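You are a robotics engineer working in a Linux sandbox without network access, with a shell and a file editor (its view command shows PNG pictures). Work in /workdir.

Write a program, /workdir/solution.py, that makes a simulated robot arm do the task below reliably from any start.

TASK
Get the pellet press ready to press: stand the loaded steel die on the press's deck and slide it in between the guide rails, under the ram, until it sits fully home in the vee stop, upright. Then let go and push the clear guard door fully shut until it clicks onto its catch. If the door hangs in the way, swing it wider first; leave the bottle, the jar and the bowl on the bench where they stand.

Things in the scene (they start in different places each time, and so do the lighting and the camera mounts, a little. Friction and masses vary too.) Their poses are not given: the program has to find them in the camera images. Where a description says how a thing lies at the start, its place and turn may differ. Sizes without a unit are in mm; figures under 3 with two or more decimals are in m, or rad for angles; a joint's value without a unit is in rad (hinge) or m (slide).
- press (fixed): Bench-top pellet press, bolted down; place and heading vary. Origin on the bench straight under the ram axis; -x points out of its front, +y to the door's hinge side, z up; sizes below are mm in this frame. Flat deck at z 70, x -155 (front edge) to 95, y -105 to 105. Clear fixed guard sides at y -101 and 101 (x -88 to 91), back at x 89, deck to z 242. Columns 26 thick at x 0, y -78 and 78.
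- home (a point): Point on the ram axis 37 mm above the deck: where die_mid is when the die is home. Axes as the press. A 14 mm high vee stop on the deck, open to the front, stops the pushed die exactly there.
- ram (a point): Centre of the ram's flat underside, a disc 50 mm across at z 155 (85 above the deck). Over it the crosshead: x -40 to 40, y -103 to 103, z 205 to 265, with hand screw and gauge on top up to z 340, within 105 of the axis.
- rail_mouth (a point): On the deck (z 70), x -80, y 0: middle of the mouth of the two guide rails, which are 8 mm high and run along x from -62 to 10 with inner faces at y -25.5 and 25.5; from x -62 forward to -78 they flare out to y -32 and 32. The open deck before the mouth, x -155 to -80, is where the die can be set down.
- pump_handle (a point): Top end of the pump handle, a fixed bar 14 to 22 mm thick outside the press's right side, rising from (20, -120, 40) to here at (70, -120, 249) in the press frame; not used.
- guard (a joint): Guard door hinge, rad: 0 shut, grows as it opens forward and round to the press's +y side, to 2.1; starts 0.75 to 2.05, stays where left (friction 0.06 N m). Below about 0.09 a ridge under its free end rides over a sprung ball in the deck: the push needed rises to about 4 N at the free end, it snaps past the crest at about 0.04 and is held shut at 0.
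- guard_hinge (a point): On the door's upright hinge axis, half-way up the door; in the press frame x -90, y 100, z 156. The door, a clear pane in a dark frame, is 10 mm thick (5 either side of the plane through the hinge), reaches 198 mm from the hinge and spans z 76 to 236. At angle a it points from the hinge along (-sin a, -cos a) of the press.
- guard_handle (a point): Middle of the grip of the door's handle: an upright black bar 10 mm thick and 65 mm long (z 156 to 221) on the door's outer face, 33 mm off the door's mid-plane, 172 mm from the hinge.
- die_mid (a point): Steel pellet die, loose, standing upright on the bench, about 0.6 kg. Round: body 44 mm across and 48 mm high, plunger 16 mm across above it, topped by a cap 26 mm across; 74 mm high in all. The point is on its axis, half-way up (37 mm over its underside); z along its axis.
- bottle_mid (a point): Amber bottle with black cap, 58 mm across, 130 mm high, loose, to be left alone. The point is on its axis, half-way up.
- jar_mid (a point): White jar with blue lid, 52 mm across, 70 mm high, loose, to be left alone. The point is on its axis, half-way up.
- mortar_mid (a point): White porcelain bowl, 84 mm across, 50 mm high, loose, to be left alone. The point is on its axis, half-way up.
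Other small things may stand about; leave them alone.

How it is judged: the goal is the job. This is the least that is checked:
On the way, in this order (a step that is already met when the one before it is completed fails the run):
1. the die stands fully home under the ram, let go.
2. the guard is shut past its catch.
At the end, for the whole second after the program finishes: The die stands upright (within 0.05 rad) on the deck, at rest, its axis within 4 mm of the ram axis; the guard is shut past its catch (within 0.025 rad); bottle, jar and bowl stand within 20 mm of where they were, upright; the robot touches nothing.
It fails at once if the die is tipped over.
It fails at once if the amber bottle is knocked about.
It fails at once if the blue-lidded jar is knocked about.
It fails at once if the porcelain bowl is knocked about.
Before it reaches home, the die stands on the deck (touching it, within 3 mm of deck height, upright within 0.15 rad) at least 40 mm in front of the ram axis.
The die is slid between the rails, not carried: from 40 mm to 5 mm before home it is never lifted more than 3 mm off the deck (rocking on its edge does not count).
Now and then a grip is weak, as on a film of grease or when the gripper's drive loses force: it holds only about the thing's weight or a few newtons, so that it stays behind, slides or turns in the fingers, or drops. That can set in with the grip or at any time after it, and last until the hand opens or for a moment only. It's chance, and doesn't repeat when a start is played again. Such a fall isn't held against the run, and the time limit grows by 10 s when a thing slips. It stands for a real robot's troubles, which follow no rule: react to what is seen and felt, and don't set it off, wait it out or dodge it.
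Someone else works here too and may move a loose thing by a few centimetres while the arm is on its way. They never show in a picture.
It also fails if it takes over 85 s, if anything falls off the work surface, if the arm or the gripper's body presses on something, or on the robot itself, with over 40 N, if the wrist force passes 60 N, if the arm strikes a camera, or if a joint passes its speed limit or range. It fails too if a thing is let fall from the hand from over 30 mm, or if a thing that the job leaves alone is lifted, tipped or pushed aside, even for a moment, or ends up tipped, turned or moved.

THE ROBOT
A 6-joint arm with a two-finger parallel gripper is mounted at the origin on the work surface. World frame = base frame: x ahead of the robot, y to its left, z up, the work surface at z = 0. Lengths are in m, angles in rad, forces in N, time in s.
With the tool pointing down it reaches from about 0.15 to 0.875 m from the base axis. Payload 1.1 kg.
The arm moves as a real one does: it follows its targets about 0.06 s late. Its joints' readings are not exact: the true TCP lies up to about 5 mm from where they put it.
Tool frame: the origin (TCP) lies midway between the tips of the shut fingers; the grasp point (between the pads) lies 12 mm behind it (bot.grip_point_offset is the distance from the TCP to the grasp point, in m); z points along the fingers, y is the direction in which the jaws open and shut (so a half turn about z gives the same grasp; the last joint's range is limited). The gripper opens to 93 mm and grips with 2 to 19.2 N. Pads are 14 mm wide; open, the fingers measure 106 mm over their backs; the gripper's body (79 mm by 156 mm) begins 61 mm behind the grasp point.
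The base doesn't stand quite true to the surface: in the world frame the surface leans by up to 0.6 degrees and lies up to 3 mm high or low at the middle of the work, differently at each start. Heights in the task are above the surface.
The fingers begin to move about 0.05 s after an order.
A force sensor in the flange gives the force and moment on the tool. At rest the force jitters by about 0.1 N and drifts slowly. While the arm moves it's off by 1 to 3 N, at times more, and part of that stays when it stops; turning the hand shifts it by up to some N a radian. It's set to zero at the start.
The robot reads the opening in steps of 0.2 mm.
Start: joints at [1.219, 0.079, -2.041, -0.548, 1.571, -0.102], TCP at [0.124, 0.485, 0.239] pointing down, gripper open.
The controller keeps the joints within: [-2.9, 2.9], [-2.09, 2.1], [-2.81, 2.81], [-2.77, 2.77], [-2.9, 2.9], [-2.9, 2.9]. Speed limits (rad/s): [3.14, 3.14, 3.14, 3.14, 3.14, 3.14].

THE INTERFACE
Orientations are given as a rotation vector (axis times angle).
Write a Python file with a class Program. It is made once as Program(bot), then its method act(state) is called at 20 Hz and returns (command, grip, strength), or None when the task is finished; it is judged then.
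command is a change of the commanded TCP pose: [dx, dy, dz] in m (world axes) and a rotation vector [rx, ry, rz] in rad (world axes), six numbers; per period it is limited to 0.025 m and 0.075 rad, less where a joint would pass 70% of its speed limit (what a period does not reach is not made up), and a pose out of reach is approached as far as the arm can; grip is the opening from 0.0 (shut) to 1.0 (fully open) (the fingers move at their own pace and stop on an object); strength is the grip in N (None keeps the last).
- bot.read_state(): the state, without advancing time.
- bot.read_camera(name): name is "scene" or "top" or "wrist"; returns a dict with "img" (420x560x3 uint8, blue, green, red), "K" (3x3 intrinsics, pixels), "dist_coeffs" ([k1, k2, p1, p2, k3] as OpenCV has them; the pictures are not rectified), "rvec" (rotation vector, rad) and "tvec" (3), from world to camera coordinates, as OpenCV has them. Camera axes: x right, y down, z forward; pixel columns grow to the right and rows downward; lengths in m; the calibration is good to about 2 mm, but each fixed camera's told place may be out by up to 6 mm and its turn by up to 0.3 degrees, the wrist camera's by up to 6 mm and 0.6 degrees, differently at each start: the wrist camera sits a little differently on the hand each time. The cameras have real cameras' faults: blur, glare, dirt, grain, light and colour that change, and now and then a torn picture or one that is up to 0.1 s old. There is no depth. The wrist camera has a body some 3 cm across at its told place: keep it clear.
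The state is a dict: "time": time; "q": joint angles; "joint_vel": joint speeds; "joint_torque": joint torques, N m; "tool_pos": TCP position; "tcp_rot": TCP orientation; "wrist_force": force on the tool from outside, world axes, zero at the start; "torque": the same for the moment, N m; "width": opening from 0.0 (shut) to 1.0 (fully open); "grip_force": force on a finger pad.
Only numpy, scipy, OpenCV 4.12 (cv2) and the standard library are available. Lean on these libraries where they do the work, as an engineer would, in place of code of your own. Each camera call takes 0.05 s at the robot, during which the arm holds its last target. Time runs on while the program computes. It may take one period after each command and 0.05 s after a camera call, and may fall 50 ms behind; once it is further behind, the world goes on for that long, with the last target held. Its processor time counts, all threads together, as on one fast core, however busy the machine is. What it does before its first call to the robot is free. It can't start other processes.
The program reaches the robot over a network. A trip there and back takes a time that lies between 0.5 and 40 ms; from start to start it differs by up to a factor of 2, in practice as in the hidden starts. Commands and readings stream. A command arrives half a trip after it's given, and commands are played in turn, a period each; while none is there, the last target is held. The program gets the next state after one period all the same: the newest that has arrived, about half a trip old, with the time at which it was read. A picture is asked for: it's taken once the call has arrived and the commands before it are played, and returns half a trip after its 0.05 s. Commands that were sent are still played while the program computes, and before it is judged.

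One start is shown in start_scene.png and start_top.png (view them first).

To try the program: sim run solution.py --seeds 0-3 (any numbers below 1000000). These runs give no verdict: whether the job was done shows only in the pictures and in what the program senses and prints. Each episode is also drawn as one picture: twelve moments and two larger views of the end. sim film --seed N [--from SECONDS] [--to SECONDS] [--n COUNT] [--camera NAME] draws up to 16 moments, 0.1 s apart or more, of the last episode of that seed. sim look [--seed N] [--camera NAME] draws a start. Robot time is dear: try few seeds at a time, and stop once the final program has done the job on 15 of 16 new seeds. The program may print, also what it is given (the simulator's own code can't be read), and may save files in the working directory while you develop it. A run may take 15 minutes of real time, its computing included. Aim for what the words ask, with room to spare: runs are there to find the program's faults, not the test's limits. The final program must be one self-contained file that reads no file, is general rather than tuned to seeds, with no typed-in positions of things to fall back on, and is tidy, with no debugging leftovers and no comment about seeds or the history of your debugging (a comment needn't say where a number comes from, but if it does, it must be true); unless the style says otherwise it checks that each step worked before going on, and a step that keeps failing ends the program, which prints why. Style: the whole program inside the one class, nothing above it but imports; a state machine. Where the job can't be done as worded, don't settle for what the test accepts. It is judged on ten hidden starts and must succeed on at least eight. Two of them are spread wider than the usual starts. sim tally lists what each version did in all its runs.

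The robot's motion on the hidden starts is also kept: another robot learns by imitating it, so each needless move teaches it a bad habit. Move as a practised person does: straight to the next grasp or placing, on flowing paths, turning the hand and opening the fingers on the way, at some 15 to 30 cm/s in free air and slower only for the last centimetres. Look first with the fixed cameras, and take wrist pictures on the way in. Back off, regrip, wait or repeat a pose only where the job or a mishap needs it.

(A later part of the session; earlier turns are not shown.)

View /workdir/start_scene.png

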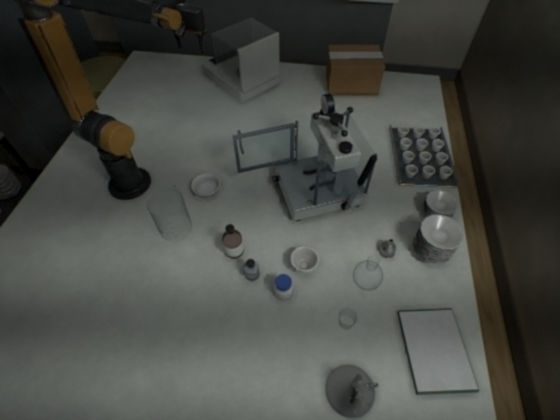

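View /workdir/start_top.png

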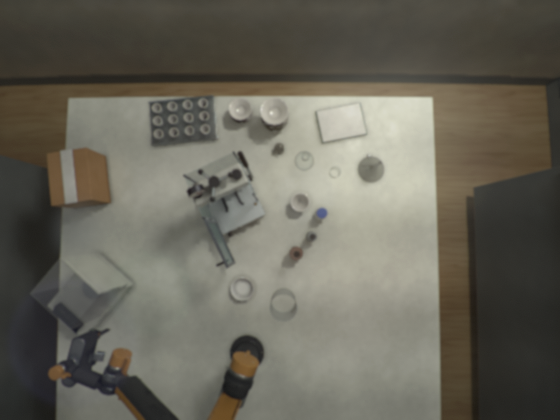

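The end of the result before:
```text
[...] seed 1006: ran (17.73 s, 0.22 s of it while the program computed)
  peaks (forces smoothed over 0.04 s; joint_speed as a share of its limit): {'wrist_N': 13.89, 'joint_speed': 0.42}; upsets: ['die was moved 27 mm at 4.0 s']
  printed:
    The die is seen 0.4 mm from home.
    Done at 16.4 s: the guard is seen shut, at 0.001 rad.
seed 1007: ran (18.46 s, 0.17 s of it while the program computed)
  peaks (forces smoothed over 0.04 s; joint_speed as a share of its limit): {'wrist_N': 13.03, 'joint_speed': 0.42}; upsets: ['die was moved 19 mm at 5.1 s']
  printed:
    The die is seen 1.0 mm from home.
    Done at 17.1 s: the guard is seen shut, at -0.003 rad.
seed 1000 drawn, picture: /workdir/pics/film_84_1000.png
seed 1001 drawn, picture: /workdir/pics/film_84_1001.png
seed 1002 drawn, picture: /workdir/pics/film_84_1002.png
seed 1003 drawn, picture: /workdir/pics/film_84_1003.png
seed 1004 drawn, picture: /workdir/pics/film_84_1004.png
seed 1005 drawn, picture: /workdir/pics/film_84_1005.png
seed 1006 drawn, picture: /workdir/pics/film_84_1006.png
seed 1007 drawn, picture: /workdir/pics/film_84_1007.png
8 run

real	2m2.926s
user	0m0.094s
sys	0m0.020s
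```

```bash
cd /workdir && sim run solution.py --seeds 1008-1015 2>&1 | tail -120
```

```bash
cd /workdir && cat solution.py | head -450
```

```text
seed 1008: ran (17.35 s, 0.17 s of it while the program computed)
  peaks (forces smoothed over 0.04 s; joint_speed as a share of its limit): {'wrist_N': 14.33, 'joint_speed': 0.4}; upsets: ['die was moved 19 mm at 3.5 s']
  printed:
    The die is seen 0.9 mm from home.
    Done at 16.0 s: the guard is seen shut, at -0.001 rad.
seed 1009: ran (15.3 s, 0.23 s of it while the program computed)
  peaks (forces smoothed over 0.04 s; joint_speed as a share of its limit): {'wrist_N': 12.21, 'joint_speed': 0.42}; upsets: ['die was moved 32 mm at 2.8 s']
  printed:
    The die is seen 0.3 mm from home.
    Done at 13.9 s: the guard is seen shut, at -0.000 rad.
seed 1010: ran (17.42 s, 0.28 s of it while the program computed)
  peaks (forces smoothed over 0.04 s; joint_speed as a share of its limit): {'wrist_N': 17.45, 'joint_speed': 0.4}
  printed:
    The die is seen 1.2 mm from home.
    Done at 16.1 s: the guard is seen shut, at 0.002 rad.
seed 1011: ran (18.14 s, 0.16 s of it while the program computed)
  peaks (forces smoothed over 0.04 s; joint_speed as a share of its limit): {'wrist_N': 13.63, 'joint_speed': 0.42}; upsets: ['die was moved 32 mm at 5.4 s']
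  printed:
    The die is seen 1.0 mm from home.
    Done at 16.8 s: the guard is seen shut, at -0.002 rad.
seed 1012: ran (17.54 s, 0.17 s of it while the program computed)
  peaks (forces smoothed over 0.04 s; joint_speed as a share of its limit): {'wrist_N': 13.64, 'joint_speed': 0.4}
  printed:
    The die is seen 0.9 mm from home.
    Done at 16.2 s: the guard is seen shut, at -0.003 rad.
seed 1013: ran (16.07 s, 0.09 s of it while the program computed)
  peaks (forces smoothed over 0.04 s; joint_speed as a share of its limit): {'wrist_N': 9.66, 'joint_speed': 0.4}; upsets: ['die was moved 30 mm at 3.4 s']
  printed:
    The die is seen 0.2 mm from home.
    Done at 14.7 s: the guard is seen shut, at 0.003 rad.
seed 1014: ran (17.27 s, 0.1 s of it while the program computed)
  peaks (forces smoothed over 0.04 s; joint_speed as a share of its limit): {'wrist_N': 15.71, 'joint_speed': 0.38}
  printed:
    The die is seen 0.2 mm from home.
    Done at 15.9 s: the guard is seen shut, at -0.006 rad.
seed 1015: ran (18.58 s, 0.16 s of it while the program computed)
  peaks (forces smoothed over 0.04 s; joint_speed as a share of its limit): {'wrist_N': 12.63, 'joint_speed': 0.42}; upsets: ['die was moved 29 mm at 5.7 s']
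  printed:
    The die is seen 1.2 mm from home.
    Done at 17.2 s: the guard is seen shut, at -0.004 rad.
seed 1008 drawn, picture: /workdir/pics/film_92_1008.png
seed 1009 drawn, picture: /workdir/pics/film_92_1009.png
seed 1010 drawn, picture: /workdir/pics/film_92_1010.png
seed 1011 drawn, picture: /workdir/pics/film_92_1011.png
seed 1012 drawn, picture: /workdir/pics/film_92_1012.png
seed 1013 drawn, picture: /workdir/pics/film_92_1013.png
seed 1014 drawn, picture: /workdir/pics/film_92_1014.png
seed 1015 drawn, picture: /workdir/pics/film_92_1015.png
8 run
```

```text
from collections import Counter
from itertools import product

import cv2
import numpy as np
from scipy.ndimage import map_coordinates
from scipy.optimize import least_squares, minimize
from scipy.signal import fftconvolve
from scipy.spatial.transform import Rotation


class Program:
    """Loads the die into the pellet press and shuts the guard.

    A state machine: each state is a generator that yields one command per period and returns the next state.

        survey -> [open_door] -> approach -> grasp -> carry -> set_down -> slide -> release -> shut_door

    Mishaps lead through put_back, search or regrip and from there into that chain again.

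    A pose is (x, y, z, yaw, tilt): the grasp point, the heading of the hand's camera side, and how far the
    fingers lean from straight down towards that heading. A frame is (x, y, z, heading).
    """

    PERIOD = 0.05
    TRAVEL = 0.28           # speed in free air
    ACCEL = 0.9
    LEVER = 0.22            # path length that one radian of turning counts for
    MAX_RETRIES = 3         # of any one state

    STROKE = 0.093
    OPEN = 0.074            # finger gap for passing the die
    EMPTY = 0.010           # finger gap below which not even the plunger is held
    FIRM = 19.2
    LIGHT = 5.0             # grip in which the pads swivel on the standing die

    DECK = 0.070
    GRASP_HEIGHT = 0.035    # over the die's underside
    STEEP = 0.15            # tilt for picking: keeps the wrist above the things on the bench
    FLAT = 1.02             # tilt at home: keeps hand and camera clear of ram and crosshead
    SET_DOWN_X = -0.121
    FLAT_X = -0.028         # the hand is flat by the time the die gets here
    DOOR_Z = 0.222          # grasp point when the shut fingers push the door
    MARGIN = 0.025          # clearance that is good enough

    def __init__(self, bot):
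        cv2.setNumThreads(1)
        self.bot = bot
        self.state = None
        self.pose = None                # last commanded
        self.speed = 0.0
        self.opening = self.STROKE
        self.strength = self.FIRM
        self.mount = np.zeros(4)        # wrist camera's shift and roll against its told place
        self.shift = Counter()          # per fixed camera, in pixels, to make the two agree
        self.press = None               # frame
        self.press_from_afar = None     # frame, as the fixed cameras have it
        self.felt_home = False          # whether the slide met the vee where it should
        self.door = None                # angle
        self.door_needed = None         # least angle that lets the arm by
        self.slide_yaw = 0.0            # the hand's heading in the press's frame
        self.die = None                 # centre of its underside
        self.obstacles = []             # upright cylinders (x, y, radius, top)
        self.retries = Counter()
        self.running = self.survey()

    def act(self, state):
        self.state = state
        if np.linalg.norm(self.force()) > 40:
            print("Giving up: the hand ran into something.")
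            return None
        while True:
            try:
                return next(self.running)
            except StopIteration as done:
                if done.value is None:
                    return None
                self.running = done.value()

    def again(self, state, why):
        """Reports a failed step and names the state that mends it, or None once that has been tried enough."""
        self.retries[state.__name__] += 1
        if self.retries[state.__name__] > self.MAX_RETRIES:
            print(f"Giving up: {why}.")
            return None
        print(f"{self.state['time']:.1f} s: {why}; going to {state.__name__}.")
        return state

    # ------------------------------------------------------------------ states

    def survey(self):
        """Finds everything with the fixed cameras and calibrates the wrist camera on the open fingers."""
        self.pose = self.measured_pose()
        yield self.send(self.pose)
        views = [self.look("scene"), self.look("top")]
        if not self.find_press(views):
            return self.again(self.survey, "the press is not seen")
        if not self.find_loose_things(views):
            return self.again(self.survey, "the die is not seen")
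        if not self.calibrate_wrist(self.look("wrist")):
            return self.again(self.survey, "the wrist camera does not show the fingers")
        self.plan_slide()
        return self.open_door if self.door < self.door_needed else self.approach

    def open_door(self):
        """Dips the shut fingers behind the door and swings it wide."""
        wide = self.door_needed + 0.13

        def at(angle, gap, z):
            return self.on_press(*self.door_point(angle, 0.165, -gap), z, 0.25, 0.25)

        swing = [at(a, 0.012, self.DOOR_Z) for a in np.linspace(self.door, wide, 6)[1:]]
        over = [at(self.door, 0.038, 0.29)]
        if self.pose[2] < 0.28:
            over.insert(0, 0.6 * self.pose + 0.4 * over[0])
            over[0][2] = 0.30
        yield from self.glide([*over, at(self.door, 0.038, self.DOOR_Z), *swing],
                              slow_end=(0.04, 0.12), fingers=(0.0, 0.0))
        self.door, _ = self.find_door([self.look("scene"), self.look("top")], self.door - 0.1, 2.15)
        if self.door < self.door_needed:
            yield from self.glide([at(wide, 0.03, 0.29)])
            return self.again(self.open_door, "the door is still in the way")
        return self.approach

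    def approach(self):
        """Travels to just above the die and finds it exactly with the wrist camera."""
        hover = self.plan_grasp(self.press[3], 0.022)[0] + [0, 0, 0.075, 0, 0]
        yield from self.glide(self.plan_travel(hover), end_speed=0.08, fingers=(0.1, self.OPEN))
        if not self.sight_die(self.die, 0.06):
            return self.again(self.search, "the die is not where it was seen")
        return self.grasp

    def grasp(self):
        """Comes down around the die's body and grips it."""
        target, room = self.plan_grasp(self.pose[3], 0.012)
        if room < -0.012:
            return self.again(self.search, "there is no room for the hand at the die")
        above = np.r_[target[:2], self.pose[2], target[3:]]
        if np.linalg.norm((target - self.pose)[:2]) < 0.012 and abs(target[3] - self.pose[3]) < 0.1:
            above[2] = target[2] + 0.035
        free = self.force()
        if (yield from self.glide([above, target], speed=0.14, until=lambda: self.force()[2] - free[2] > 10)):
            yield from self.glide([self.pose + [0, 0, 0.06, 0, 0]])
            return self.again(self.search, "a finger came down on something")
        yield from self.grip(self.FIRM)
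        if not self.holding():
            return self.again(self.put_back, "the fingers did not close on the die's body")
        return self.carry

    def carry(self):
        """Takes the die to above the deck and lines it up with the rails by the wrist camera."""
        hover = self.slide_pose(self.SET_DOWN_X - 0.012, self.DECK + self.GRASP_HEIGHT + 0.032, -0.004)
        route = self.plan_carry(hover)

        def slipped():
            return not self.holding()

        yield from self.glide([self.pose + [0, 0, 0.03, 0, 0]], speed=0.14, end_speed=0.14, until=slipped)
        if (yield from self.glide(route, end_speed=0.05, until=slipped)):
            yield from self.wait(4)
            if np.linalg.norm(self.pose[:2] - self.die[:2]) < 0.02:
                return self.again(self.put_back, "the die slipped while being lifted")
            if not self.empty():
                # Caught by its plunger or cap, it hangs lower.
                hover[2] += 0.035
                yield from self.glide(self.plan_carry(hover, hang=0.04), speed=0.2, until=self.empty)
            if self.empty():
                self.die = np.r_[self.measured_pose()[:2], self.die[2]]
                return self.again(self.search, "the die was dropped")
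        self.sight_rails(self.look("wrist"), self.die_in_hand())
        return self.set_down

    def set_down(self):
        """Lowers the die until the deck takes its weight, and sights the rails once more, now from rest."""
        stand = self.slide_pose(self.SET_DOWN_X, self.DECK + self.GRASP_HEIGHT)
        loaded = self.force()
        landed = yield from self.glide([stand + [0, 0, 0.016, 0, 0], stand - [0, 0, 0.016, 0, 0]],
                                       speed=0.09 if self.holding() else 0.04, slow_end=(0.023, 0.035), end_speed=0.03,
                                       until=lambda: self.force()[2] - loaded[2] > 4 or self.empty())
        self.die = np.r_[self.measured_pose()[:2], self.press[2] + self.DECK]
        self.strength = self.LIGHT
        yield self.send(np.r_[self.pose[:2], self.measured_pose()[2] - 0.003, self.pose[3:]])
        if not any(self.sight_rails(self.look("wrist"), self.die) for _ in range(3)):
            print("The rails are not seen; they will have to guide the die.")
        if not (landed and self.holding()) or self.in_press(self.pose[:3])[2] > self.DECK + self.GRASP_HEIGHT + 0.005:
            return self.again(self.regrip, "the die slipped in the fingers")
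        return self.slide

    def slide(self):
        """Slides the die along the deck into the vee, the hand swivelling flat to pass under the crosshead.

        The hand is held a little low, so that the arm's give keeps the die on the deck whichever way that leans.
        """
        x, y, z = self.in_press(self.pose[:3])
        z = max(z, self.DECK + 0.029)
        if x < self.FLAT_X:
            self.strength = self.LIGHT
            line_up = [self.slide_pose(x + 0.006, z)] if abs(y) > 0.003 else []
            if (yield from self.glide([*line_up, self.slide_pose(self.FLAT_X, z)], speed=0.2, end_speed=0.07,
                                      until=self.jam_guard(18))):
                self.die = np.r_[self.measured_pose()[:2], self.die[2]]
                return self.again(self.regrip, "the die stuck or slipped on its way in")
        self.strength = self.FIRM
        if x < -0.011:
            yield from self.glide([self.slide_pose(-0.008, z)], speed=0.08, end_speed=0.025)
        inward, sliding = self.turn(self.press[3])[:, 0], self.force()
        stopped = yield from self.glide([self.slide_pose(0.011, z)], speed=0.022, end_speed=0.022,
                                        until=lambda: (sliding - self.force()) @ inward > 5)
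        self.felt_home = stopped and self.holding() and -0.002 < self.in_press(self.measured_pose()[:3])[0] < 0.006
        return self.release

    def release(self):
        """Lets go, notes where the door hangs while the fingers open, draws back and checks that the die is home."""
        self.opening = self.OPEN
        yield self.send(self.pose - np.r_[0.002 * self.turn(self.press[3])[:, 0], 0, 0])
        door, quality = self.find_door([self.look("scene"), self.look("top")], self.door - 0.2, self.door + 0.3)
        if quality > 0.15:
            self.door = door
        yield from self.glide([self.slide_pose(-0.060, self.DECK + 0.046)], speed=0.2, end_speed=0.08)
        self.die = self.placed(np.array([0, 0, self.DECK]), self.press)
        press_from_rest = self.press
        seen = self.sight_die(self.die, 0.04, rails=True)
        miss = np.hypot(*self.in_press(self.die)[:2])
        self.press = press_from_rest
        if not (miss < 0.003 if seen else self.felt_home):
            return self.again(self.regrip, "the die is not home")
        print(f"The die is seen {1000 * miss:.1f} mm from home." if seen else "The die was felt home but is not seen.")
        return self.shut_door

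    def shut_door(self):
        """Reaches over the door, sweeps it shut and pushes it over its catch until it clicks and meets its stop."""
        def at(angle, gap, z):
            return self.on_press(*self.door_point(angle, 0.132, gap), z, -angle / 3, 0.6 - 0.2 * angle)

        path = [at(self.door, 0.040, self.DOOR_Z)]
        if self.in_press(self.pose[:3])[2] < 0.19:
            path[:0] = [self.on_press(-0.135, 0, 0.19, 0, 0.5), at(self.door, -0.045, 0.29), at(self.door, 0.042, 0.29)]
        elif self.door > 0.2:
            path[:0] = [self.pose + [0, 0, 0.06, 0, 0], at(self.door, 0.042, 0.30)]
        path += [at(a, 0.013, self.DOOR_Z) for a in np.linspace(self.door, min(self.door, 0.12), 10)[1:]]
        yield from self.glide(path, end_speed=0.04, fingers=(0.1, 0.0))
        inward, free, pushes = self.turn(self.press[3])[:, 0], self.force(), [0.0]

        def clicked():
            pushes.append((free - self.force()) @ inward)
            return pushes[-1] > 14 or (max(pushes) > 3.5 and pushes[-1] < 0.3 * max(pushes))

        beyond = at(0, 0.004, self.DOOR_Z)
        yield from self.glide([beyond], speed=0.035, end_speed=0.03, until=clicked)
        if pushes[-1] < 4:
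            yield from self.glide([beyond], speed=0.02, until=lambda: (free - self.force()) @ inward > 3)
        yield from self.glide([at(0, 0.045, self.DOOR_Z + 0.02)], speed=0.2)
        self.door = self.sight_door()
        if self.door is None:
            self.door, _ = self.find_door([self.look("scene"), self.look("top")], 0.0, 2.15)
        if self.door > 0.03:
            return self.again(self.shut_door, "the door is not on its catch")
        print(f"Done at {self.state['time']:.1f} s: the guard is seen shut, at {self.door:.3f} rad.")
        return None

    def put_back(self):
        """After a bad grip over the die's place: lowers whatever is held, opens and rises for a new look."""
        loaded = self.force()
        if not self.empty():
            down = np.r_[self.die[:2], self.die[2] + self.GRASP_HEIGHT, self.pose[3:]]
            yield from self.glide([down], speed=0.04, until=lambda: self.force()[2] - loaded[2] > 7 or self.empty())
        self.opening = self.OPEN
        yield from self.wait(5)
        return self.approach

    def search(self):
        """Looks for the die from higher up, around where it was last known, on the bench and on the deck."""
        self.opening = self.OPEN
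        x, y, _ = self.in_press(self.pose[:3])
        if x > -0.15 and abs(y) < 0.1:
            yield from self.glide([self.slide_pose(-0.15, 0.19, min(y, 0.0))])
        else:
            yield from self.glide([np.r_[self.pose[:2], max(self.pose[2], 0.19), self.pose[3:]]])
        yield from self.wait(2)
        near = self.die[:2]
        if self.sight_die(np.r_[near, self.press[2]], 0.14):
            return self.approach
        if self.sight_die(np.r_[near, self.press[2] + self.DECK], 0.14):
            return self.regrip
        return self.again(self.search, "no upright die is seen")

    def regrip(self):
        """Takes hold of the die anew where it stands on the deck."""
        self.opening = self.OPEN
        yield from self.wait(3)
        x, y, z = self.in_press(self.pose[:3])
        if x > -0.05:
            x, z = -0.060, self.DECK + 0.046
            yield from self.glide([self.slide_pose(x, z, y)], speed=0.2)
        if not self.sight_die(self.die, 0.07, rails=True):
            return self.again(self.search, "the die is not seen on the deck")
        die_x, die_y, _ = self.in_press(self.die)
        path = [self.slide_pose(die_x, self.DECK + self.GRASP_HEIGHT, die_y)]
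        if abs(die_y - y) > 0.008 or z > self.DECK + 0.1:
            path.insert(0, self.slide_pose(min(x, die_x), min(z, self.DECK + 0.1), die_y))
        yield from self.glide(path, speed=0.15, until=self.jam_guard(12, held=False))
        yield from self.grip(self.LIGHT)
        if not self.holding():
            return self.again(self.regrip, "the fingers did not close on the die's body")
        yield self.send(self.pose - [0, 0, 0.002, 0, 0])
        return self.slide

    # ------------------------------------------------------------------ touch

    def force(self):
        return np.array(self.state["wrist_force"])

    def width(self):
        return self.state["width"] * self.STROKE

    def empty(self):
        return self.width() < self.EMPTY

    def holding(self):
        """Whether the fingers are on the die's body."""
        return 0.040 < self.width() < 0.047

    def jam_guard(self, limit, held=True):
        start = self.force()
        return lambda: np.linalg.norm(self.force() - start) > limit or (held and not self.holding())

    def grip(self, strength):
        """Shuts the fingers and waits until they have come to rest."""
        self.opening, self.strength = 0.0, strength
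        for tick in range(16):
            before = self.width()
            yield self.send(self.pose)
            if tick > 2 and self.width() < 0.05 and abs(self.width() - before) < 0.0005:
                return

    # ------------------------------------------------------------------ geometry

    @staticmethod
    def turn(angle):
        c, s = np.cos(angle), np.sin(angle)
        return np.array([[c, -s, 0], [s, c, 0], [0, 0, 1]])

    def placed(self, points, frame):
        return points @ self.turn(frame[3]).T + frame[:3]

    def in_press(self, points):
        return (points - self.press[:3]) @ self.turn(self.press[3])

    def on_press(self, x, y, z, yaw, tilt):
        """A pose given in the press's frame, in the world."""
        return np.r_[self.placed(np.array([x, y, z]), self.press), self.press[3] + yaw, tilt]

    def slide_pose(self, x, z, y=0.0):
        """The pose at x over the deck: the deeper in the press, the flatter the hand."""
        tilt = np.interp(x, [self.SET_DOWN_X, self.FLAT_X], [self.STEEP, self.FLAT])
        return self.on_press(x, y, z, self.slide_yaw, tilt)

    @staticmethod
    def door_point(angle, reach, gap=0.0):
        """Press x, y of the point at reach from the hinge and gap outside the door's mid-plane."""
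        s, c = np.sin(angle), np.cos(angle)
        return -0.090 - reach * s - gap * c, 0.100 - reach * c + gap * s

    @staticmethod
    def hand_axes(pose):
        return Rotation.from_euler("ZY", pose[..., 3:] * [1, -1]).as_matrix() * [1, -1, -1]

    def measured_pose(self):
        axes = Rotation.from_rotvec(self.state["tcp_rot"]).as_matrix()
        point = self.state["tool_pos"] - self.bot.grip_point_offset * axes[:, 2]
        return np.r_[point, np.arctan2(axes[0, 1], -axes[1, 1]), np.arctan2(axes[2, 0], -axes[2, 2])]

    def on_hand(self, points):
        """Points of the tool frame, in the world."""
        return points @ Rotation.from_rotvec(self.state["tcp_rot"]).as_matrix().T + self.state["tool_pos"]

    def can_stand(self, points):
        """Where a thing could stand: on the bench clear of the press, on the open deck or between the rails."""
        x, y, z = np.moveaxis(self.in_press(points), -1, 0)
        on_deck = (x > -0.155) & (x < 0.008) & (np.abs(y) < np.where(x > -0.06, 0.009, 0.08))
        return np.where(z > self.DECK / 2, on_deck, (np.abs(x + 0.03) > 0.145) | (np.abs(y) > 0.125))

    def die_in_hand(self):
        return self.measured_pose()[:3] - [0, 0, self.GRASP_HEIGHT]

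    # ------------------------------------------------------------------ motion

    def send(self, pose):
        old, new = self.hand_axes(self.pose), self.hand_axes(pose)
        shift = pose[:3] - self.pose[:3] + self.bot.grip_point_offset * (new[:, 2] - old[:, 2])
        self.pose = pose
        return np.r_[shift, Rotation.from_matrix(new @ old.T).as_rotvec()], self.opening / self.STROKE, self.strength

    def wait(self, periods):
        self.speed = 0.0
        for _ in range(periods):
            yield self.send(self.pose)

    def rounded(self, corners, step=0.003, blend=0.08):
        """Arc lengths and evenly spaced poses along the path from the present pose, its corners rounded."""
        scale = np.array([1, 1, 1, self.LEVER, self.LEVER])
        corners = np.array([self.pose, *corners]) * scale
        t = np.linspace(0, 1, 16)[:, None]
        points = [corners[:1]]
        for before, corner, after in zip(corners, corners[1:], corners[2:]):
            a, b = (corner + leg * min(0.5, blend / (np.linalg.norm(leg) + 1e-9))
                    for leg in (before - corner, after - corner))
            points.append((1 - t) ** 2 * a + 2 * t * (1 - t) * corner + t ** 2 * b)
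        points = np.vstack(points + [corners[-1:]])
        along = np.r_[0, np.cumsum(np.linalg.norm(np.diff(points, axis=0), axis=1))]
        even = np.linspace(0, along[-1], int(along[-1] / step) + 3)
        return even, np.column_stack([np.interp(even, along, c) for c in points.T]) / scale

    def glide(self, corners, speed=TRAVEL, end_speed=0.0, slow_end=(0.0, TRAVEL), fingers=None, until=None):
        """Follows a rounded path through the corners. Returns True if until() stopped it on the way.

        slow_end is (length, speed) of the last stretch; fingers is (length, gap): the gap is set after that length.
        """
        along, path = self.rounded(corners)
        bend = np.linalg.norm(np.diff(path[:, :3], 2, axis=0), axis=1) / max(along[1], 1e-6) ** 2
        limit = np.r_[speed, np.minimum(speed, np.sqrt(1.5 * self.ACCEL / (bend + 1e-6))), end_speed]
        limit = np.minimum(limit, np.where(along > along[-1] - slow_end[0], slow_end[1], speed))
        braking = 2 * self.ACCEL * along
        limit = np.sqrt(np.maximum(np.minimum.accumulate((limit ** 2 + braking)[::-1])[::-1] - braking, 0))
        done = 0.0
        while done < along[-1]:
            if until and until():
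                self.speed = 0.0
                return True
            allowed = np.interp(done + 0.5 * self.speed * self.PERIOD, along, limit)
            self.speed = max(min(self.speed + self.ACCEL * self.PERIOD, allowed), 0.02)
            done += self.speed * self.PERIOD
            if end_speed and done >= along[-1]:
                break   # the next move carries on from here without a short step
            if fingers and done > min(fingers[0], along[-1] / 2):
                self.opening = fingers[1]
            yield self.send(np.array([np.interp(done, along, c) for c in path.T]))
        self.speed = min(self.speed, end_speed)
        return False

    # ------------------------------------------------------------------ planning

    def arm_spheres(self, poses, gap, hang=None):
        """Centres (pose, sphere, 3) and radii of spheres that cover fingers, hand, camera and wrist.

        With hang, also a held die that has slid down by that much.
        """
        half = 500 * gap
        hand = [(0, s * (half + y), z, r) for s in (-1, 1)
                for y, z, r in ((2, 6, 7), (2, -8, 8), (8, -28, 13), (10, -48, 14))]
```

View /workdir/pics/film_92_1011.png

```bash
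cd /workdir && sim tally | tail -40; python3 -c "
import cv2;print(cv2.imread('pics/film_92_1011.png').shape)"; ls pics | grep -E 'film_(84|92)'; sed -n 450,1000p solution.py
```

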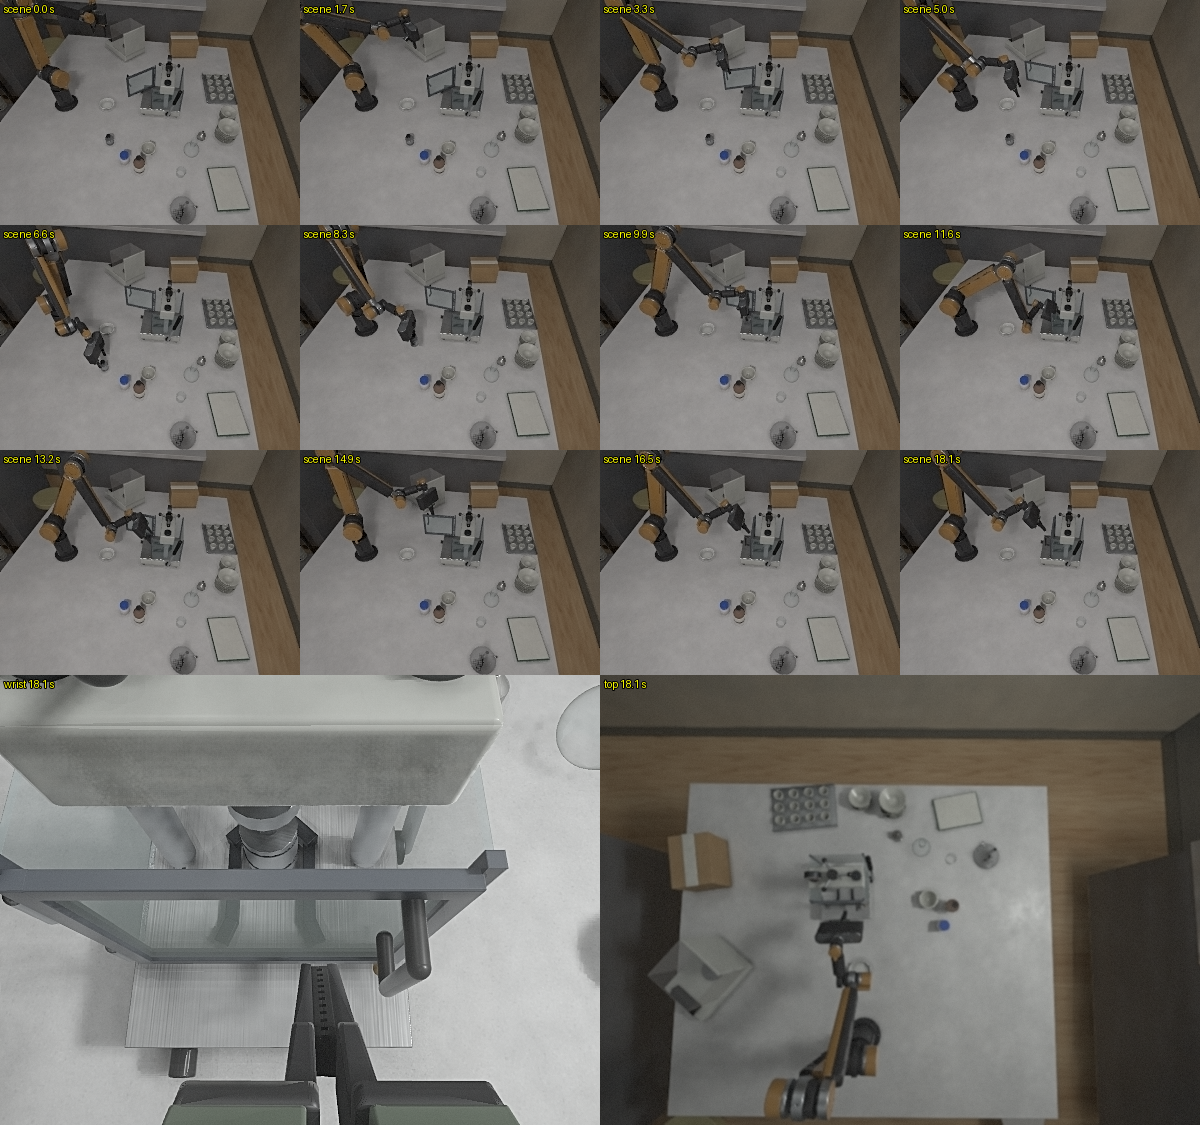

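```text
version 1, grab.py: 2 runs, on seeds 0-1; peak wrist force 0 N, highest fall 0 mm, largest shift of a thing to be left alone 0 mm
version 2, grab.py: 54 runs, on seeds 2-55; peak wrist force 0 N, highest fall 0 mm, largest shift of a thing to be left alone 0 mm
version 3, dev.py: 1 runs, on seeds 8; peak wrist force 14 N, highest fall 0 mm, largest shift of a thing to be left alone 0 mm
version 4, dev.py: 1 runs, on seeds 5; peak wrist force 56 N, highest fall 0 mm, largest shift of a thing to be left alone 0 mm
version 5, dev.py: 2 runs, on seeds 5,8; peak wrist force 27 N, highest fall 0 mm, largest shift of a thing to be left alone 0 mm
version 6, dev.py: 8 runs, on seeds 0-1,3,7,9,13-14,23; peak wrist force 15 N, highest fall 0 mm, largest shift of a thing to be left alone 0 mm
version 7, inj_lift.py: 1 runs, on seeds 2; peak wrist force 21 N, highest fall 1 mm, largest shift of a thing to be left alone 0 mm
version 8, inj_weak.py: 1 runs, on seeds 4; peak wrist force 6 N, highest fall 23 mm, largest shift of a thing to be left alone 48 mm
version 9, inj_drop.py: 1 runs, on seeds 10; peak wrist force 9 N, highest fall 86 mm, largest shift of a thing to be left alone 0 mm
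version 10, inj_slide.py: 1 runs, on seeds 11; peak wrist force 17 N, highest fall 0 mm, largest shift of a thing to be left alone 0 mm
version 11, dev.py: 4 runs, on seeds 30,44,51,53; peak wrist force 14 N, highest fall 0 mm, largest shift of a thing to be left alone 2 mm
version 12, solution.py as it stands: 16 runs, on seeds 1000-1015; peak wrist force 17 N, highest fall 0 mm, largest shift of a thing to be left alone 0 mm
(1125, 1200, 3)
film_84_1000.png
film_84_1001.png
film_84_1002.png
film_84_1003.png
film_84_1004.png
film_84_1005.png
film_84_1006.png
film_84_1007.png
film_92_1008.png
film_92_1009.png
film_92_1010.png
film_92_1011.png
film_92_1012.png
film_92_1013.png
film_92_1014.png
film_92_1015.png
                for y, z, r in ((2, 6, 7), (2, -8, 8), (8, -28, 13), (10, -48, 14))]
        hand += [(x, y, z, 20) for x in (-19, 19) for y in (-58, -20, 20, 58) for z in (-81, -118)]
        hand += [(69, -8, -130, 18), (0, 0, -190, 32)]
        if hang is not None:
            hand.append((0, 0, 16 + 1000 * hang, 28))
        hand = np.array(hand) / 1000
        axes = self.hand_axes(poses)
        centres = poses[:, None, :3] + np.einsum("nij,kj->nki", axes, hand[:, :3])
        # From joint 5 a link runs square to the fingers, in the arm's upright plane, to joint 4's housing.
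        joint5 = poses[:, :3] - 0.190 * axes[:, :, 2]
        swing = np.arctan2(joint5[:, 1], joint5[:, 0]) - np.arcsin(0.051 / np.hypot(*joint5[:, :2].T))
        right = np.column_stack([np.sin(swing), -np.cos(swing), 0 * swing])
        link = np.cross(axes[:, :, 2], right)
        link *= -0.148 / np.linalg.norm(link, axis=1, keepdims=True)
        wrist = np.array([(0.35, 0, 0.024), (0.7, 0, 0.024), (1, 0, 0.026), (1, 0.04, 0.036), (1, 0.08, 0.038)])
        behind = joint5[:, None] - wrist[:, :1] * link[:, None] + wrist[:, 1:2] * right[:, None]
        return np.concatenate([centres, behind], 1), np.r_[hand[:, 3], wrist[:, 2]]

    def door_cylinders(self, angle):
        posts = [(reach, 0.0) for reach in np.linspace(0.01, 0.193, 13)] + [(0.172, 0.033)]
        return [(*self.on_press(*self.door_point(angle, *post), 0, 0, 0)[:2], 0.006, 0.238) for post in posts]

    @staticmethod
    def cylinder_clearance(centres, radii, cylinders):
        x, y, radius, top = np.array(cylinders).T
        side = np.hypot(centres[..., :1] - x, centres[..., 1:2] - y) - radius
        over = centres[..., 2:] - top
        gap = np.hypot(np.maximum(side, 0), np.maximum(over, 0)) + np.minimum(np.maximum(side, over), 0)
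        return (gap.min(2) - radii).min(1)

    def clearance(self, poses, gap, hang=None):
        """For each pose, the arm's least distance from the loose things, the door and the press."""
        centres, radii = self.arm_spheres(poses, gap, hang)
        least = self.cylinder_clearance(centres, radii, self.obstacles + self.door_cylinders(self.door))
        # Base, the two guard sides, crosshead, hand screw and gauge, pump handle.
        boxes = [((-155, -105, 0), (95, 105, 70)), ((-90, -105, 0), (95, -97, 242)), ((-90, 97, 0), (95, 105, 242)),
                 ((-40, -103, 0), (40, 103, 300)), ((-64, -75, 300), (64, 105, 340)), ((5, -135, 0), (82, -105, 255))]
        low, high = np.swapaxes(boxes, 0, 1) / 1000
        local = self.in_press(centres)[:, :, None]
        outside = np.linalg.norm(np.maximum(np.maximum(low - local, local - high), 0), axis=3)
        return np.minimum(least, (outside.min(2) - radii).min(1))

    def plan_slide(self):
        """Slews the hand if the low wrist would come near something, and finds how wide the door must be."""
        for self.slide_yaw in (0.0, -0.05, -0.1):
            poses = [self.slide_pose(x, self.DECK + self.GRASP_HEIGHT) for x in np.linspace(-0.135, 0, 8)]
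            spheres = self.arm_spheres(np.array(poses), self.OPEN)
            if self.cylinder_clearance(*spheres, self.obstacles).min() > 0.02:
                break
        for self.door_needed in np.arange(1.3, 1.9, 0.02):
            if self.cylinder_clearance(*spheres, self.door_cylinders(self.door_needed)).min() > 0.013:
                break

    def plan_grasp(self, natural, enough):
        """The grasp pose nearest to the natural yaw that has enough room, or else the roomiest; and its room."""
        yaws = natural + np.linspace(-1.8, 1.8, 37)
        poses = np.array([np.r_[self.die + [0, 0, self.GRASP_HEIGHT], yaw, self.STEEP] for yaw in yaws])
        room = np.minimum(self.clearance(poses, self.OPEN), self.clearance(poses + [0, 0, 0.035, 0, 0], self.OPEN))
        overwound = np.abs(yaws - np.arctan2(self.die[1], self.die[0])) > 2.3
        merit = np.minimum(room, enough) - 0.007 * np.abs(yaws - natural) - overwound
        return poses[merit.argmax()], room[merit.argmax()]

    def best_route(self, routes, gap, hang=None):
        """Of several lists of corners, the one that is short and cuts least into the margin."""
        paths = [self.rounded(route, step=0.025) for route in routes]
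        room = np.split(self.clearance(np.vstack([poses for _, poses in paths]), gap, hang),
                        np.cumsum([len(poses) for _, poses in paths])[:-1])
        cost = [along[-1] + 0.5 * np.sum(np.maximum(1 - r / self.MARGIN, 0) ** 2) for r, (along, _) in zip(room, paths)]
        return routes[np.argmin(cost)]

    def plan_travel(self, hover):
        """Corners for the empty hand's way to a pose above the die."""
        if np.linalg.norm((hover - self.pose)[:2]) < 0.08:
            return [np.r_[self.pose[:2], max(self.pose[2], hover[2]), self.pose[3:]], hover]
        routes = []
        for detour, climb, top in product((0.0, 0.06, 0.12), (0.0, 0.09), (0.19, 0.24)):
            above = np.r_[hover[:2], top, hover[3:]]
            via = self.pose + 0.4 * (above - self.pose)
            via[:3] += self.turn(self.press[3]) @ [-detour, 0, climb]
            routes.append([via, above, hover])
        return self.best_route(routes, self.opening)

    def plan_carry(self, hover, hang=0.0):
        """Corners for the loaded hand's way to a pose above the deck."""
        routes = []
        for z in np.array([0.148, 0.20, 0.225]) + hang:
            up = np.r_[self.pose[:2], max(z, self.pose[2]), self.pose[3:]]
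            for x, y in ((-0.15, -0.05), (-0.165, -0.12), (-0.20, -0.10), (-0.27, -0.10)):
                routes.append([up, self.on_press(x, y, z, 0.1 * (up[3] - hover[3]), self.STEEP), hover])
        return self.best_route(routes, 0.044, hang)

    # ------------------------------------------------------------------ pictures

    def look(self, name):
        """A picture with its calibration; "grey" is log brightness, so contrast does not depend on the light."""
        shot = self.bot.read_camera(name)
        grey = cv2.cvtColor(cv2.medianBlur(shot["img"], 3) if name == "wrist" else shot["img"], cv2.COLOR_BGR2GRAY)
        view = {"img": shot["img"], "grey": np.log(cv2.GaussianBlur(grey.astype(np.float32), (0, 0), 0.7) + 5),
                "K": np.array(shot["K"], float), "dist": np.array(shot["dist_coeffs"], float),
                "R": Rotation.from_rotvec(shot["rvec"]).as_matrix(), "t": np.array(shot["tvec"], float)}
        if name == "wrist":
            return self.remounted(view, self.mount)
        view["K"][:2, 2] += self.shift[name]
        return view

    def remounted(self, view, mount):
        roll = self.turn(mount[3])
        return {**view, "R": roll @ view["R"], "t": roll @ view["t"] + mount[:3]}

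    @staticmethod
    def eye(view):
        return -view["R"].T @ view["t"]

    @staticmethod
    def project(view, points):
        q = points @ view["R"].T + view["t"]
        depth = np.maximum(q[..., 2], 0.02)
        x, y = q[..., 0] / depth, q[..., 1] / depth
        k1, k2, p1, p2, k3 = view["dist"]
        r = np.minimum(x * x + y * y, 2.0)
        f, K = 1 + r * (k1 + r * (k2 + r * k3)), view["K"]
        return np.stack([K[0, 0] * (x * f + 2 * p1 * x * y + p2 * (r + 2 * x * x)) + K[0, 2],
                         K[1, 1] * (y * f + 2 * p2 * x * y + p1 * (r + 2 * y * y)) + K[1, 2]], -1)

    @staticmethod
    def sample(image, pixels):
        return map_coordinates(image, [pixels[..., 1], pixels[..., 0]], order=1, mode="nearest")

    @staticmethod
    def grid(centre, size, step):
        """The x and y values of a grid on the bench, a multiple of four of each."""
        counts = [4 * int(np.ceil(s / step / 4)) for s in size]
        return [c + step * (np.arange(n) - (n - 1) / 2) for c, n in zip(centre, counts)]

    @staticmethod
    def cells(grid, z):
        x, y = np.meshgrid(*grid, indexing="ij")
        return np.dstack([x, y, np.full_like(x, z)])

    def plan_view(self, view, image, grid, z):
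        """The image as it falls on the grid at height z, indexed [x, y]."""
        pixels = self.project(view, self.cells([a.reshape(-1, 4).mean(1) for a in grid], z)).astype(np.float32)
        pixels = cv2.resize(pixels, (len(grid[1]), len(grid[0])))
        return cv2.remap(image, pixels, None, cv2.INTER_LINEAR, borderMode=cv2.BORDER_REPLICATE)

    def ring_kernel(self, view, grid, radius, arc):
        """Convolution weights on a circle, within arc of the side that faces the camera; and each cell's bearing."""
        cells = radius / (grid[0][1] - grid[0][0])
        n = int(cells + 2)
        i, j = np.mgrid[n:-n - 1:-1, n:-n - 1:-1]
        dx, dy = self.eye(view)[:2] - [grid[0].mean(), grid[1].mean()]
        bearing = np.arctan2(j, i)
        weight = np.maximum(1 - np.abs(np.hypot(i, j) - cells) / 1.2, 0)
        weight *= np.cos(bearing - np.arctan2(dy, dx)) >= np.cos(arc)
        return np.float32(weight / weight.sum()), bearing

    def ring_score(self, view, grid, z, radius, arc=np.pi):
        """For each grid cell, how well edges follow a level circle about it (1 at best)."""
        layer = cv2.GaussianBlur(self.plan_view(view, view["grey"], grid, z), (0, 0), 0.5)
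        gx, gy = (cv2.Sobel(layer, -1, *order, scale=1 / 8) for order in ((0, 1), (1, 0)))
        edges = (gx + 1j * gy) ** 2 / (gx * gx + gy * gy + 0.025 ** 2)
        weight, bearing = self.ring_kernel(view, grid, radius, arc)
        return fftconvolve(edges, np.complex64(weight * np.exp(-2j * bearing)), "same").real

    def groove_score(self, view, grid, z):
        """For each grid cell, how well both dark grooves of a die that stands there at height z show (1 at best)."""
        dark = np.tanh(cv2.morphologyEx(view["grey"], cv2.MORPH_BLACKHAT, np.ones((9, 1), np.uint8)) / 0.2)
        weight, _ = self.ring_kernel(view, grid, 0.0217, 1.0)
        lower, upper = (fftconvolve(self.plan_view(view, dark, grid, z + up), weight, "same") for up in (0.013, 0.0415))
        return np.minimum(lower, upper)

    def spot_score(self, view, image, grid, z, radius):
        """For each grid cell, how far the image on a level disc about it exceeds its surroundings."""
        cells = radius / (grid[0][1] - grid[0][0])
        n = int(1.7 * cells) + 1
        distance = np.hypot(*np.mgrid[-n:n + 1, -n:n + 1]) / cells
        inner, outer = distance < 0.85, (distance > 1.15) & (distance < 1.7)
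        layer = np.pad(self.plan_view(view, image, grid, z), n, "edge")
        return fftconvolve(layer, np.float32(inner / inner.sum() - outer / outer.sum()), "valid")

    # ------------------------------------------------------------------ fixed cameras

    @staticmethod
    def dark_lines(view):
        disc = cv2.getStructuringElement(cv2.MORPH_ELLIPSE, (11, 11))
        dark = np.tanh(cv2.morphologyEx(view["grey"], cv2.MORPH_BLACKHAT, disc) / 0.6)
        return dark - cv2.blur(dark, (17, 17))

    @staticmethod
    def dotted(*lines):
        """Points in m along lines given as (start in mm, end in mm, count)."""
        return np.vstack([np.linspace(a, b, n) for a, b, n in lines]) / 1000

    def door_frame(self, angle):
        reach, z = self.dotted(((20, 81), (193, 81), 12), ((20, 231), (193, 231), 12), ((193, 95), (193, 217), 8)).T
        x, y = self.door_point(np.asarray(angle)[..., None], reach)
        return np.stack([x, y, z + 0 * x], -1)

    def find_door(self, views, least, most):
        """The door's angle, from its dark frame, and how clearly that shows."""
        angles = np.arange(least, most, 0.01)
        frames = self.placed(self.door_frame(angles), self.press_from_afar)
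        score = np.mean([self.sample(self.dark_lines(v), self.project(v, frames)).mean(1) for v in views], 0)
        return angles[score.argmax()], score.max()

    def find_press(self, views):
        """Fits the press's dark parts to both pictures, and shifts the two views into agreement."""
        # Guard posts, rails, pump grip, top knob, hand screw with its three balls, valve knob.
        marks = self.dotted(
            ((-86, -101, 110), (-86, -101, 230), 7), ((-86, 101, 110), (-86, 101, 230), 7),
            ((88, -101, 110), (88, -101, 230), 4), ((88, 101, 150), (88, 101, 230), 5),
            ((-62, 30, 76), (-26, 30, 76), 4), ((-62, -30, 76), (-26, -30, 76), 4), ((-72, 34, 76), (-72, -34, 76), 2),
            ((51, -120, 170), (65, -120, 230), 4), ((0, -78, 275), (0, -78, 275), 3), ((0, 0, 315), (0, 0, 315), 3),
            ((52, 30, 315), (-52, 30, 315), 2), ((0, -60, 315), (0, -60, 315), 1), ((-168, 68, 40), (-168, 68, 40), 2))
        dark = [self.dark_lines(v) for v in views]
        soft = [cv2.GaussianBlur(d, (0, 0), 1.2) for d in dark]
        step, rim = 0.006, 34
        xs, ys = grid = self.grid((0.6, 0.0), (1.0, 1.4), step)
        heights = marks[:, 2].round(3)
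        layers = {z: sum(self.plan_view(v, d, grid, z) for v, d in zip(views, soft)) for z in set(heights)}
        found = []
        for heading in np.arange(-1.3, 1.3, 0.05):
            cells = np.round((marks @ self.turn(heading).T)[:, :2] / step).astype(int) + rim
            score = sum(layers[z][i:i - 2 * rim, j:j - 2 * rim] for (i, j), z in zip(cells, heights))
            i, j = np.unravel_index(score.argmax(), score.shape)
            found.append((score[i, j] / len(marks), xs[i + rim], ys[j + rim], 0.0, heading))
        quality, *frame = max(found)
        self.press_from_afar = frame = np.array(frame)
        door, _ = self.find_door(views, 0.3, 2.2)
        units, signs = np.array([0.01, 0.01, 0.01, 0.05]), (1, -1)

        def misfit(v):
            points = self.placed(np.vstack([marks, self.door_frame(door + 0.05 * v[4])]), frame + units * v[:4])
            match = sum(self.sample(d, self.project(view, points) + s * v[5:]).mean()
                        for view, d, s in zip(views, dark, signs))
            return 0.003 * v[5:] @ v[5:] + 0.05 * v[2] ** 2 - match

        v = minimize(misfit, np.zeros(7), method="BFGS", options={"eps": 0.03, "maxiter": 12}).x
        self.press = self.press_from_afar = frame + units * v[:4]
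        self.door = door + 0.05 * v[4]
        for view, name, s in zip(views, ("scene", "top"), signs):
            self.shift[name] += s * v[5:]
            view["K"][:2, 2] += s * v[5:]
        return quality > 0.27

    def find_loose_things(self, views):
        """Finds the jar and the bottle by colour, the die and bowl-like things by their rims."""
        grid = self.grid((0.5, 0.0), (0.72, 1.2), 0.003)
        cells = self.cells(grid, 0.0)
        free = self.can_stand(cells) & (np.linalg.norm(cells, axis=2) < 0.86)
        taken = []
        colours = [np.log(v["img"].astype(np.float32) + 5) for v in views]

        def rings(z, radius):
            return sum(self.ring_score(v, grid, z, radius) for v in views)

        def spots(mix, z, radius):
            return sum(self.spot_score(v, c @ np.float32(mix), grid, z, radius) for v, c in zip(views, colours))

        def take(score, radius):
            """The best place where a thing of this radius overlaps none that was taken before, and its score."""
            clear = free.copy()
            for centre, other in taken:
                clear &= np.linalg.norm(cells - centre, axis=2) > radius + other + 0.005
            best = np.unravel_index(np.where(clear, score, -np.inf).argmax(), score.shape)
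            taken.append((cells[best], radius))
            return *cells[best][:2], score[best]

        jar = take(spots((1, 0, -1), 0.070, 0.026), 0.026)
        bottle = take(2 * spots((-0.5, -0.5, 1), 0.100, 0.029) + 0.5 * rings(0.100, 0.029), 0.029)
        scene, top = views
        *die, quality = take(sum(w * self.ring_score(v, grid, z, r) for v, w in ((scene, 1.0), (top, 0.5))
                                 for z, r in ((0.072, 0.013), (0.048, 0.022)))
                             + self.ring_score(scene, grid, 0.0, 0.022, arc=1.9)
                             + 0.7 * np.minimum(spots((-0.33, -0.33, -0.33), 0.072, 0.012), 0.8), 0.022)
        rims = rings(0.050, 0.042)
        bowls = [take(rims, 0.042) for _ in range(3)]
        self.die = np.r_[die, self.press[2]]
        self.obstacles = [(*jar[:2], 0.026, 0.072), (*bottle[:2], 0.029, 0.108), (*bottle[:2], 0.016, 0.132)]
        self.obstacles += [(x, y, 0.042, 0.052) for x, y, score in bowls if score > 0.6]
        return quality > 1.8

    # ------------------------------------------------------------------ wrist camera

    @staticmethod
    def strokes(*lines):
        """Short strokes (stroke, 2, 3) in m along lines given in mm, and their mirror images in y."""
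        points = [np.linspace(a, b, n + 1) / 1000 for a, b, n in lines]
        half = np.concatenate([np.stack([p[:-1], p[1:]], 1) for p in points])
        return np.concatenate([half, half[:, ::-1] * [1, -1, 1]])

    @staticmethod
    def circle(centre, z, radius, count=32):
        angles = np.linspace(0, 2 * np.pi, count + 1)
        return centre + np.column_stack([radius * np.cos(angles), radius * np.sin(angles), np.full_like(angles, z)])

    def unhidden(self, view, strokes, solids):
        """The strokes that lie in the picture and are not covered by any of the convex solids."""
        mask = np.zeros(view["grey"].shape, np.float32)
        mask[6:-6, 6:-6] = 1
        for solid in solids:
            cv2.fillConvexPoly(mask, cv2.convexHull(self.project(view, solid).round().astype(np.int32)), 0)
        return strokes[self.sample(mask, self.project(view, strokes.mean(1))) > 0.5]

    def finger_solids(self):
        half = self.width() / 2 - 0.001
        return [self.on_hand(np.array([(x, s * (half + y), z) for x in (-0.009, 0.009) for y, z in
                                       ((0, 0.001), (0.009, 0.001), (0, -0.07), (0.04, -0.07))])) for s in (-1, 1)]

    def ram_solid(self):
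        return np.vstack([self.circle(self.press[:3], z, 0.027, 12) for z in (0.155, 0.2)])

    def fit_outline(self, view, outline, spread, search=0, either_way=0):
        """Fits outline(p), strokes in pixels, to the picture's edges; p starts at 0 and is expected within spread.

        The picture is darker on the left of each stroke, save the first either_way ones. The outline is first
        looked for within search pixels. Returns p and the share of the strokes that lie on an edge.
        """
        def normals(strokes):
            run = strokes[:, 1] - strokes[:, 0]
            return run[:, ::-1] * [-1, 1] / (np.linalg.norm(run, axis=1, keepdims=True) + 1e-9)

        p, shift = np.zeros(len(spread)), np.zeros(2)
        strokes = outline(p)
        either_way = np.arange(len(strokes)) < either_way
        if len(strokes) < 20 or search and either_way.all():
            return p, 0.0
        if search:
            padded = np.pad(cv2.GaussianBlur(view["grey"], (0, 0), 1.2), search, "edge")
            gx, gy = (cv2.Sobel(padded, -1, *order, scale=1 / 8) for order in ((1, 0), (0, 1)))
            corners = np.clip(strokes.mean(1).round().astype(int), 0, np.array(view["grey"].shape[::-1]) - 1)
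            windows = [np.s_[v:v + 2 * search + 1, u:u + 2 * search + 1] for u, v in corners]
            score = sum(np.tanh((nx * gx[w] + ny * gy[w]) / 0.08)
                        for w, (nx, ny), unsure in zip(windows, normals(strokes), either_way) if not unsure)
            shift = np.array(np.unravel_index(score.argmax(), score.shape))[::-1] - search
        for reach in (5, 3, 2):
            normal, middle = normals(strokes), strokes.mean(1) + shift
            offsets = np.arange(-reach - 1, reach + 1.1, 0.25)
            profile = self.sample(view["grey"], middle[:, None] + offsets[:, None] * normal[:, None])
            slope = (profile[:, 8:] - profile[:, :-8]) / 2
            slope = np.where(either_way[:, None], np.abs(slope), slope)
            edge = middle + offsets[4:-4][slope.argmax(1), None] * normal
            clarity = np.clip(slope.max(1) / 0.05, 0, 1)

            def distance(q):
                return ((outline(q).mean(1) - edge) * normal).sum(1)

            base = distance(p)
            jacobian = np.column_stack([(distance(p + d) - base) * 10 for d in np.diag(spread) / 10])
            rows, rest = np.vstack([jacobian * clarity[:, None], np.eye(len(p))]), np.r_[base * clarity, p / spread]
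            start = np.linalg.lstsq(rows, -rest, rcond=None)[0]
            p = p + spread * least_squares(lambda d: rows @ d + rest, start, lambda d: rows,
                                           loss="cauchy", f_scale=0.7, max_nfev=6).x
            strokes, shift = outline(p), 0
        return p, np.mean((np.abs(distance(p)) < 1.3) & (clarity > 0.3))

    def calibrate_wrist(self, view):
        """Finds the wrist camera's true place on the hand from the outline of the fully open fingers."""
        fingers = self.on_hand(self.strokes(
            ((7, 52.3, -2), (7, 53.8, -28), 10), ((-7, 46.5, -42), (-7, 46.5, -2), 14),
            ((-6, 46.5, -1), (4.5, 46.5, -1), 6), ((6.3, 49.5, 0), (6.3, 51.5, 0), 3))[:, ::-1])
        mount, match = self.fit_outline(view, lambda p: self.project(self.remounted(view, p), fingers),
                                        np.array([0.005, 0.005, 0.004, 0.006]), search=30)
        if match > 0.45:
            self.mount = mount
        return match > 0.45

    def sight_rails(self, view, die):
        """Corrects the press's frame from the edges of the deck, the rails and the vee."""
        solids = self.finger_solids() + [self.ram_solid()]
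        solids.append(np.vstack([self.circle(die, z, r, 12) for z, r in ((0, 0.024), (0.048, 0.024), (0.074, 0.015))]))
        deck = self.strokes(((-155, 30, 70), (-155, 100, 70), 7), ((-150, 105, 70), (-100, 105, 70), 4),
                            ((-75, 105, 70), (-20, 105, 70), 7))
        rails = self.strokes(((-4, 35.5, 78), (-56, 35.5, 78), 14), ((-58, 35.5, 78), (-75, 42.5, 78), 8),
                             ((-76, 42, 77), (-79.1, 34.3, 77), 5), ((36.3, 11.3, 84), (13.3, 34.3, 84), 8))
        deck, rails = (self.in_press(self.unhidden(view, self.placed(s, self.press), solids)) for s in (deck, rails))
        edges = np.concatenate([deck, rails])
        best, frame = 0.5, None
        for rise in (0.0, -0.007, 0.007):
            start = self.press + [0, 0, rise, 0]
            change, match = self.fit_outline(view, lambda p: self.project(view, self.placed(edges, start + p)),
                                             np.array([0.008, 0.008, 0.004, 0.015]), search=40, either_way=len(deck))
            if match > best:
                best, frame = match, start + change
            if best > 0.75:
                break
        if frame is not None:
            self.press = frame
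        return frame is not None

    def find_die(self, view, near, reach):
        """The underside of an upright die within reach of near and at about its height, or None."""
        on_deck = self.in_press(near)[2] > self.DECK / 2
        step = 0.001 if on_deck else 0.0015
        border = int(0.024 / step)
        grid = self.grid(near[:2], 2 * [2 * (reach + border * step)], step)
        score = sum(self.ring_score(view, grid, near[2] + z, r) for z, r in ((0.074, 0.013), (0.047, 0.022)))
        score += 0.5 * self.ring_score(view, grid, near[2], 0.022, arc=1.9)
        if on_deck:
            score += 2 * self.groove_score(view, grid, near[2])
        score = np.where(self.can_stand(self.cells(grid, near[2])), score, 0)[border:-border, border:-border]
        i, j = np.unravel_index(score.argmax(), score.shape)
        centre = np.array([grid[0][i + border], grid[1][j + border], near[2]])
        if score.max() < 1.1:
            return None
        return centre if on_deck else self.fit_die(view, centre)

    def fit_die(self, view, centre):
        """Refines the place and height of a die on the bench from its rims; None if they do not fit."""
        def rim(z, radius, *solids):
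            points = self.circle(centre, z, radius)
            return self.unhidden(view, np.stack([points[:-1], points[1:]], 1), self.finger_solids() + list(solids))

        cap = np.vstack([self.circle(centre, z, 0.0135, 12) for z in (0.064, 0.074)])
        body = np.vstack([self.circle(centre, z, r, 16) for z, r in ((0.006, 0.021), (0.048, 0.0225))])
        rims = np.concatenate([rim(0.0735, 0.0127), rim(0.047, 0.0216, cap), rim(0.001, 0.0216, body)])
        change, match = self.fit_outline(view, lambda p: self.project(view, rims + p),
                                         np.array([0.004, 0.004, 0.003]), either_way=len(rims))
        return centre + change if match > 0.45 else None

    def sight_die(self, near, reach, rails=False):
        """Updates the die's place from the wrist camera, and with rails the press's from the same picture."""
        for last_try in (False, True):
            view = self.look("wrist")
            if rails:
                self.sight_rails(view, near)
                near = np.r_[near[:2], self.press[2] + self.DECK]
            die = self.find_die(view, near, reach)
            # An old picture from the way down shows the die too far below.
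            if die is not None and (last_try or abs(die[2] - near[2]) < 0.007):
                self.die = die
                return True
        return False

    def sight_door(self):
        """The nearly shut door's angle from the edges of its top bar, or None if the bar is not seen."""
        reach = np.linspace(0.04, 0.18, 21)

        def bar(p):
            edges = []
            for gap, z, run in ((-0.005, 0.236, reach[::-1]), (0.005, 0.224, reach)):
                x, y = self.door_point(p[0], run, gap)
                points = np.column_stack([x + p[1], y, np.full_like(x, z)])
                edges.append(np.stack([points[:-1], points[1:]], 1))
            return self.project(view, self.placed(np.concatenate(edges), self.press))

        for _ in range(2):
            view = self.look("wrist")
            fit, match = self.fit_outline(view, bar, np.array([0.05, 0.004]), search=40)
            if match > 0.4:
                return fit[0]
        return None
```

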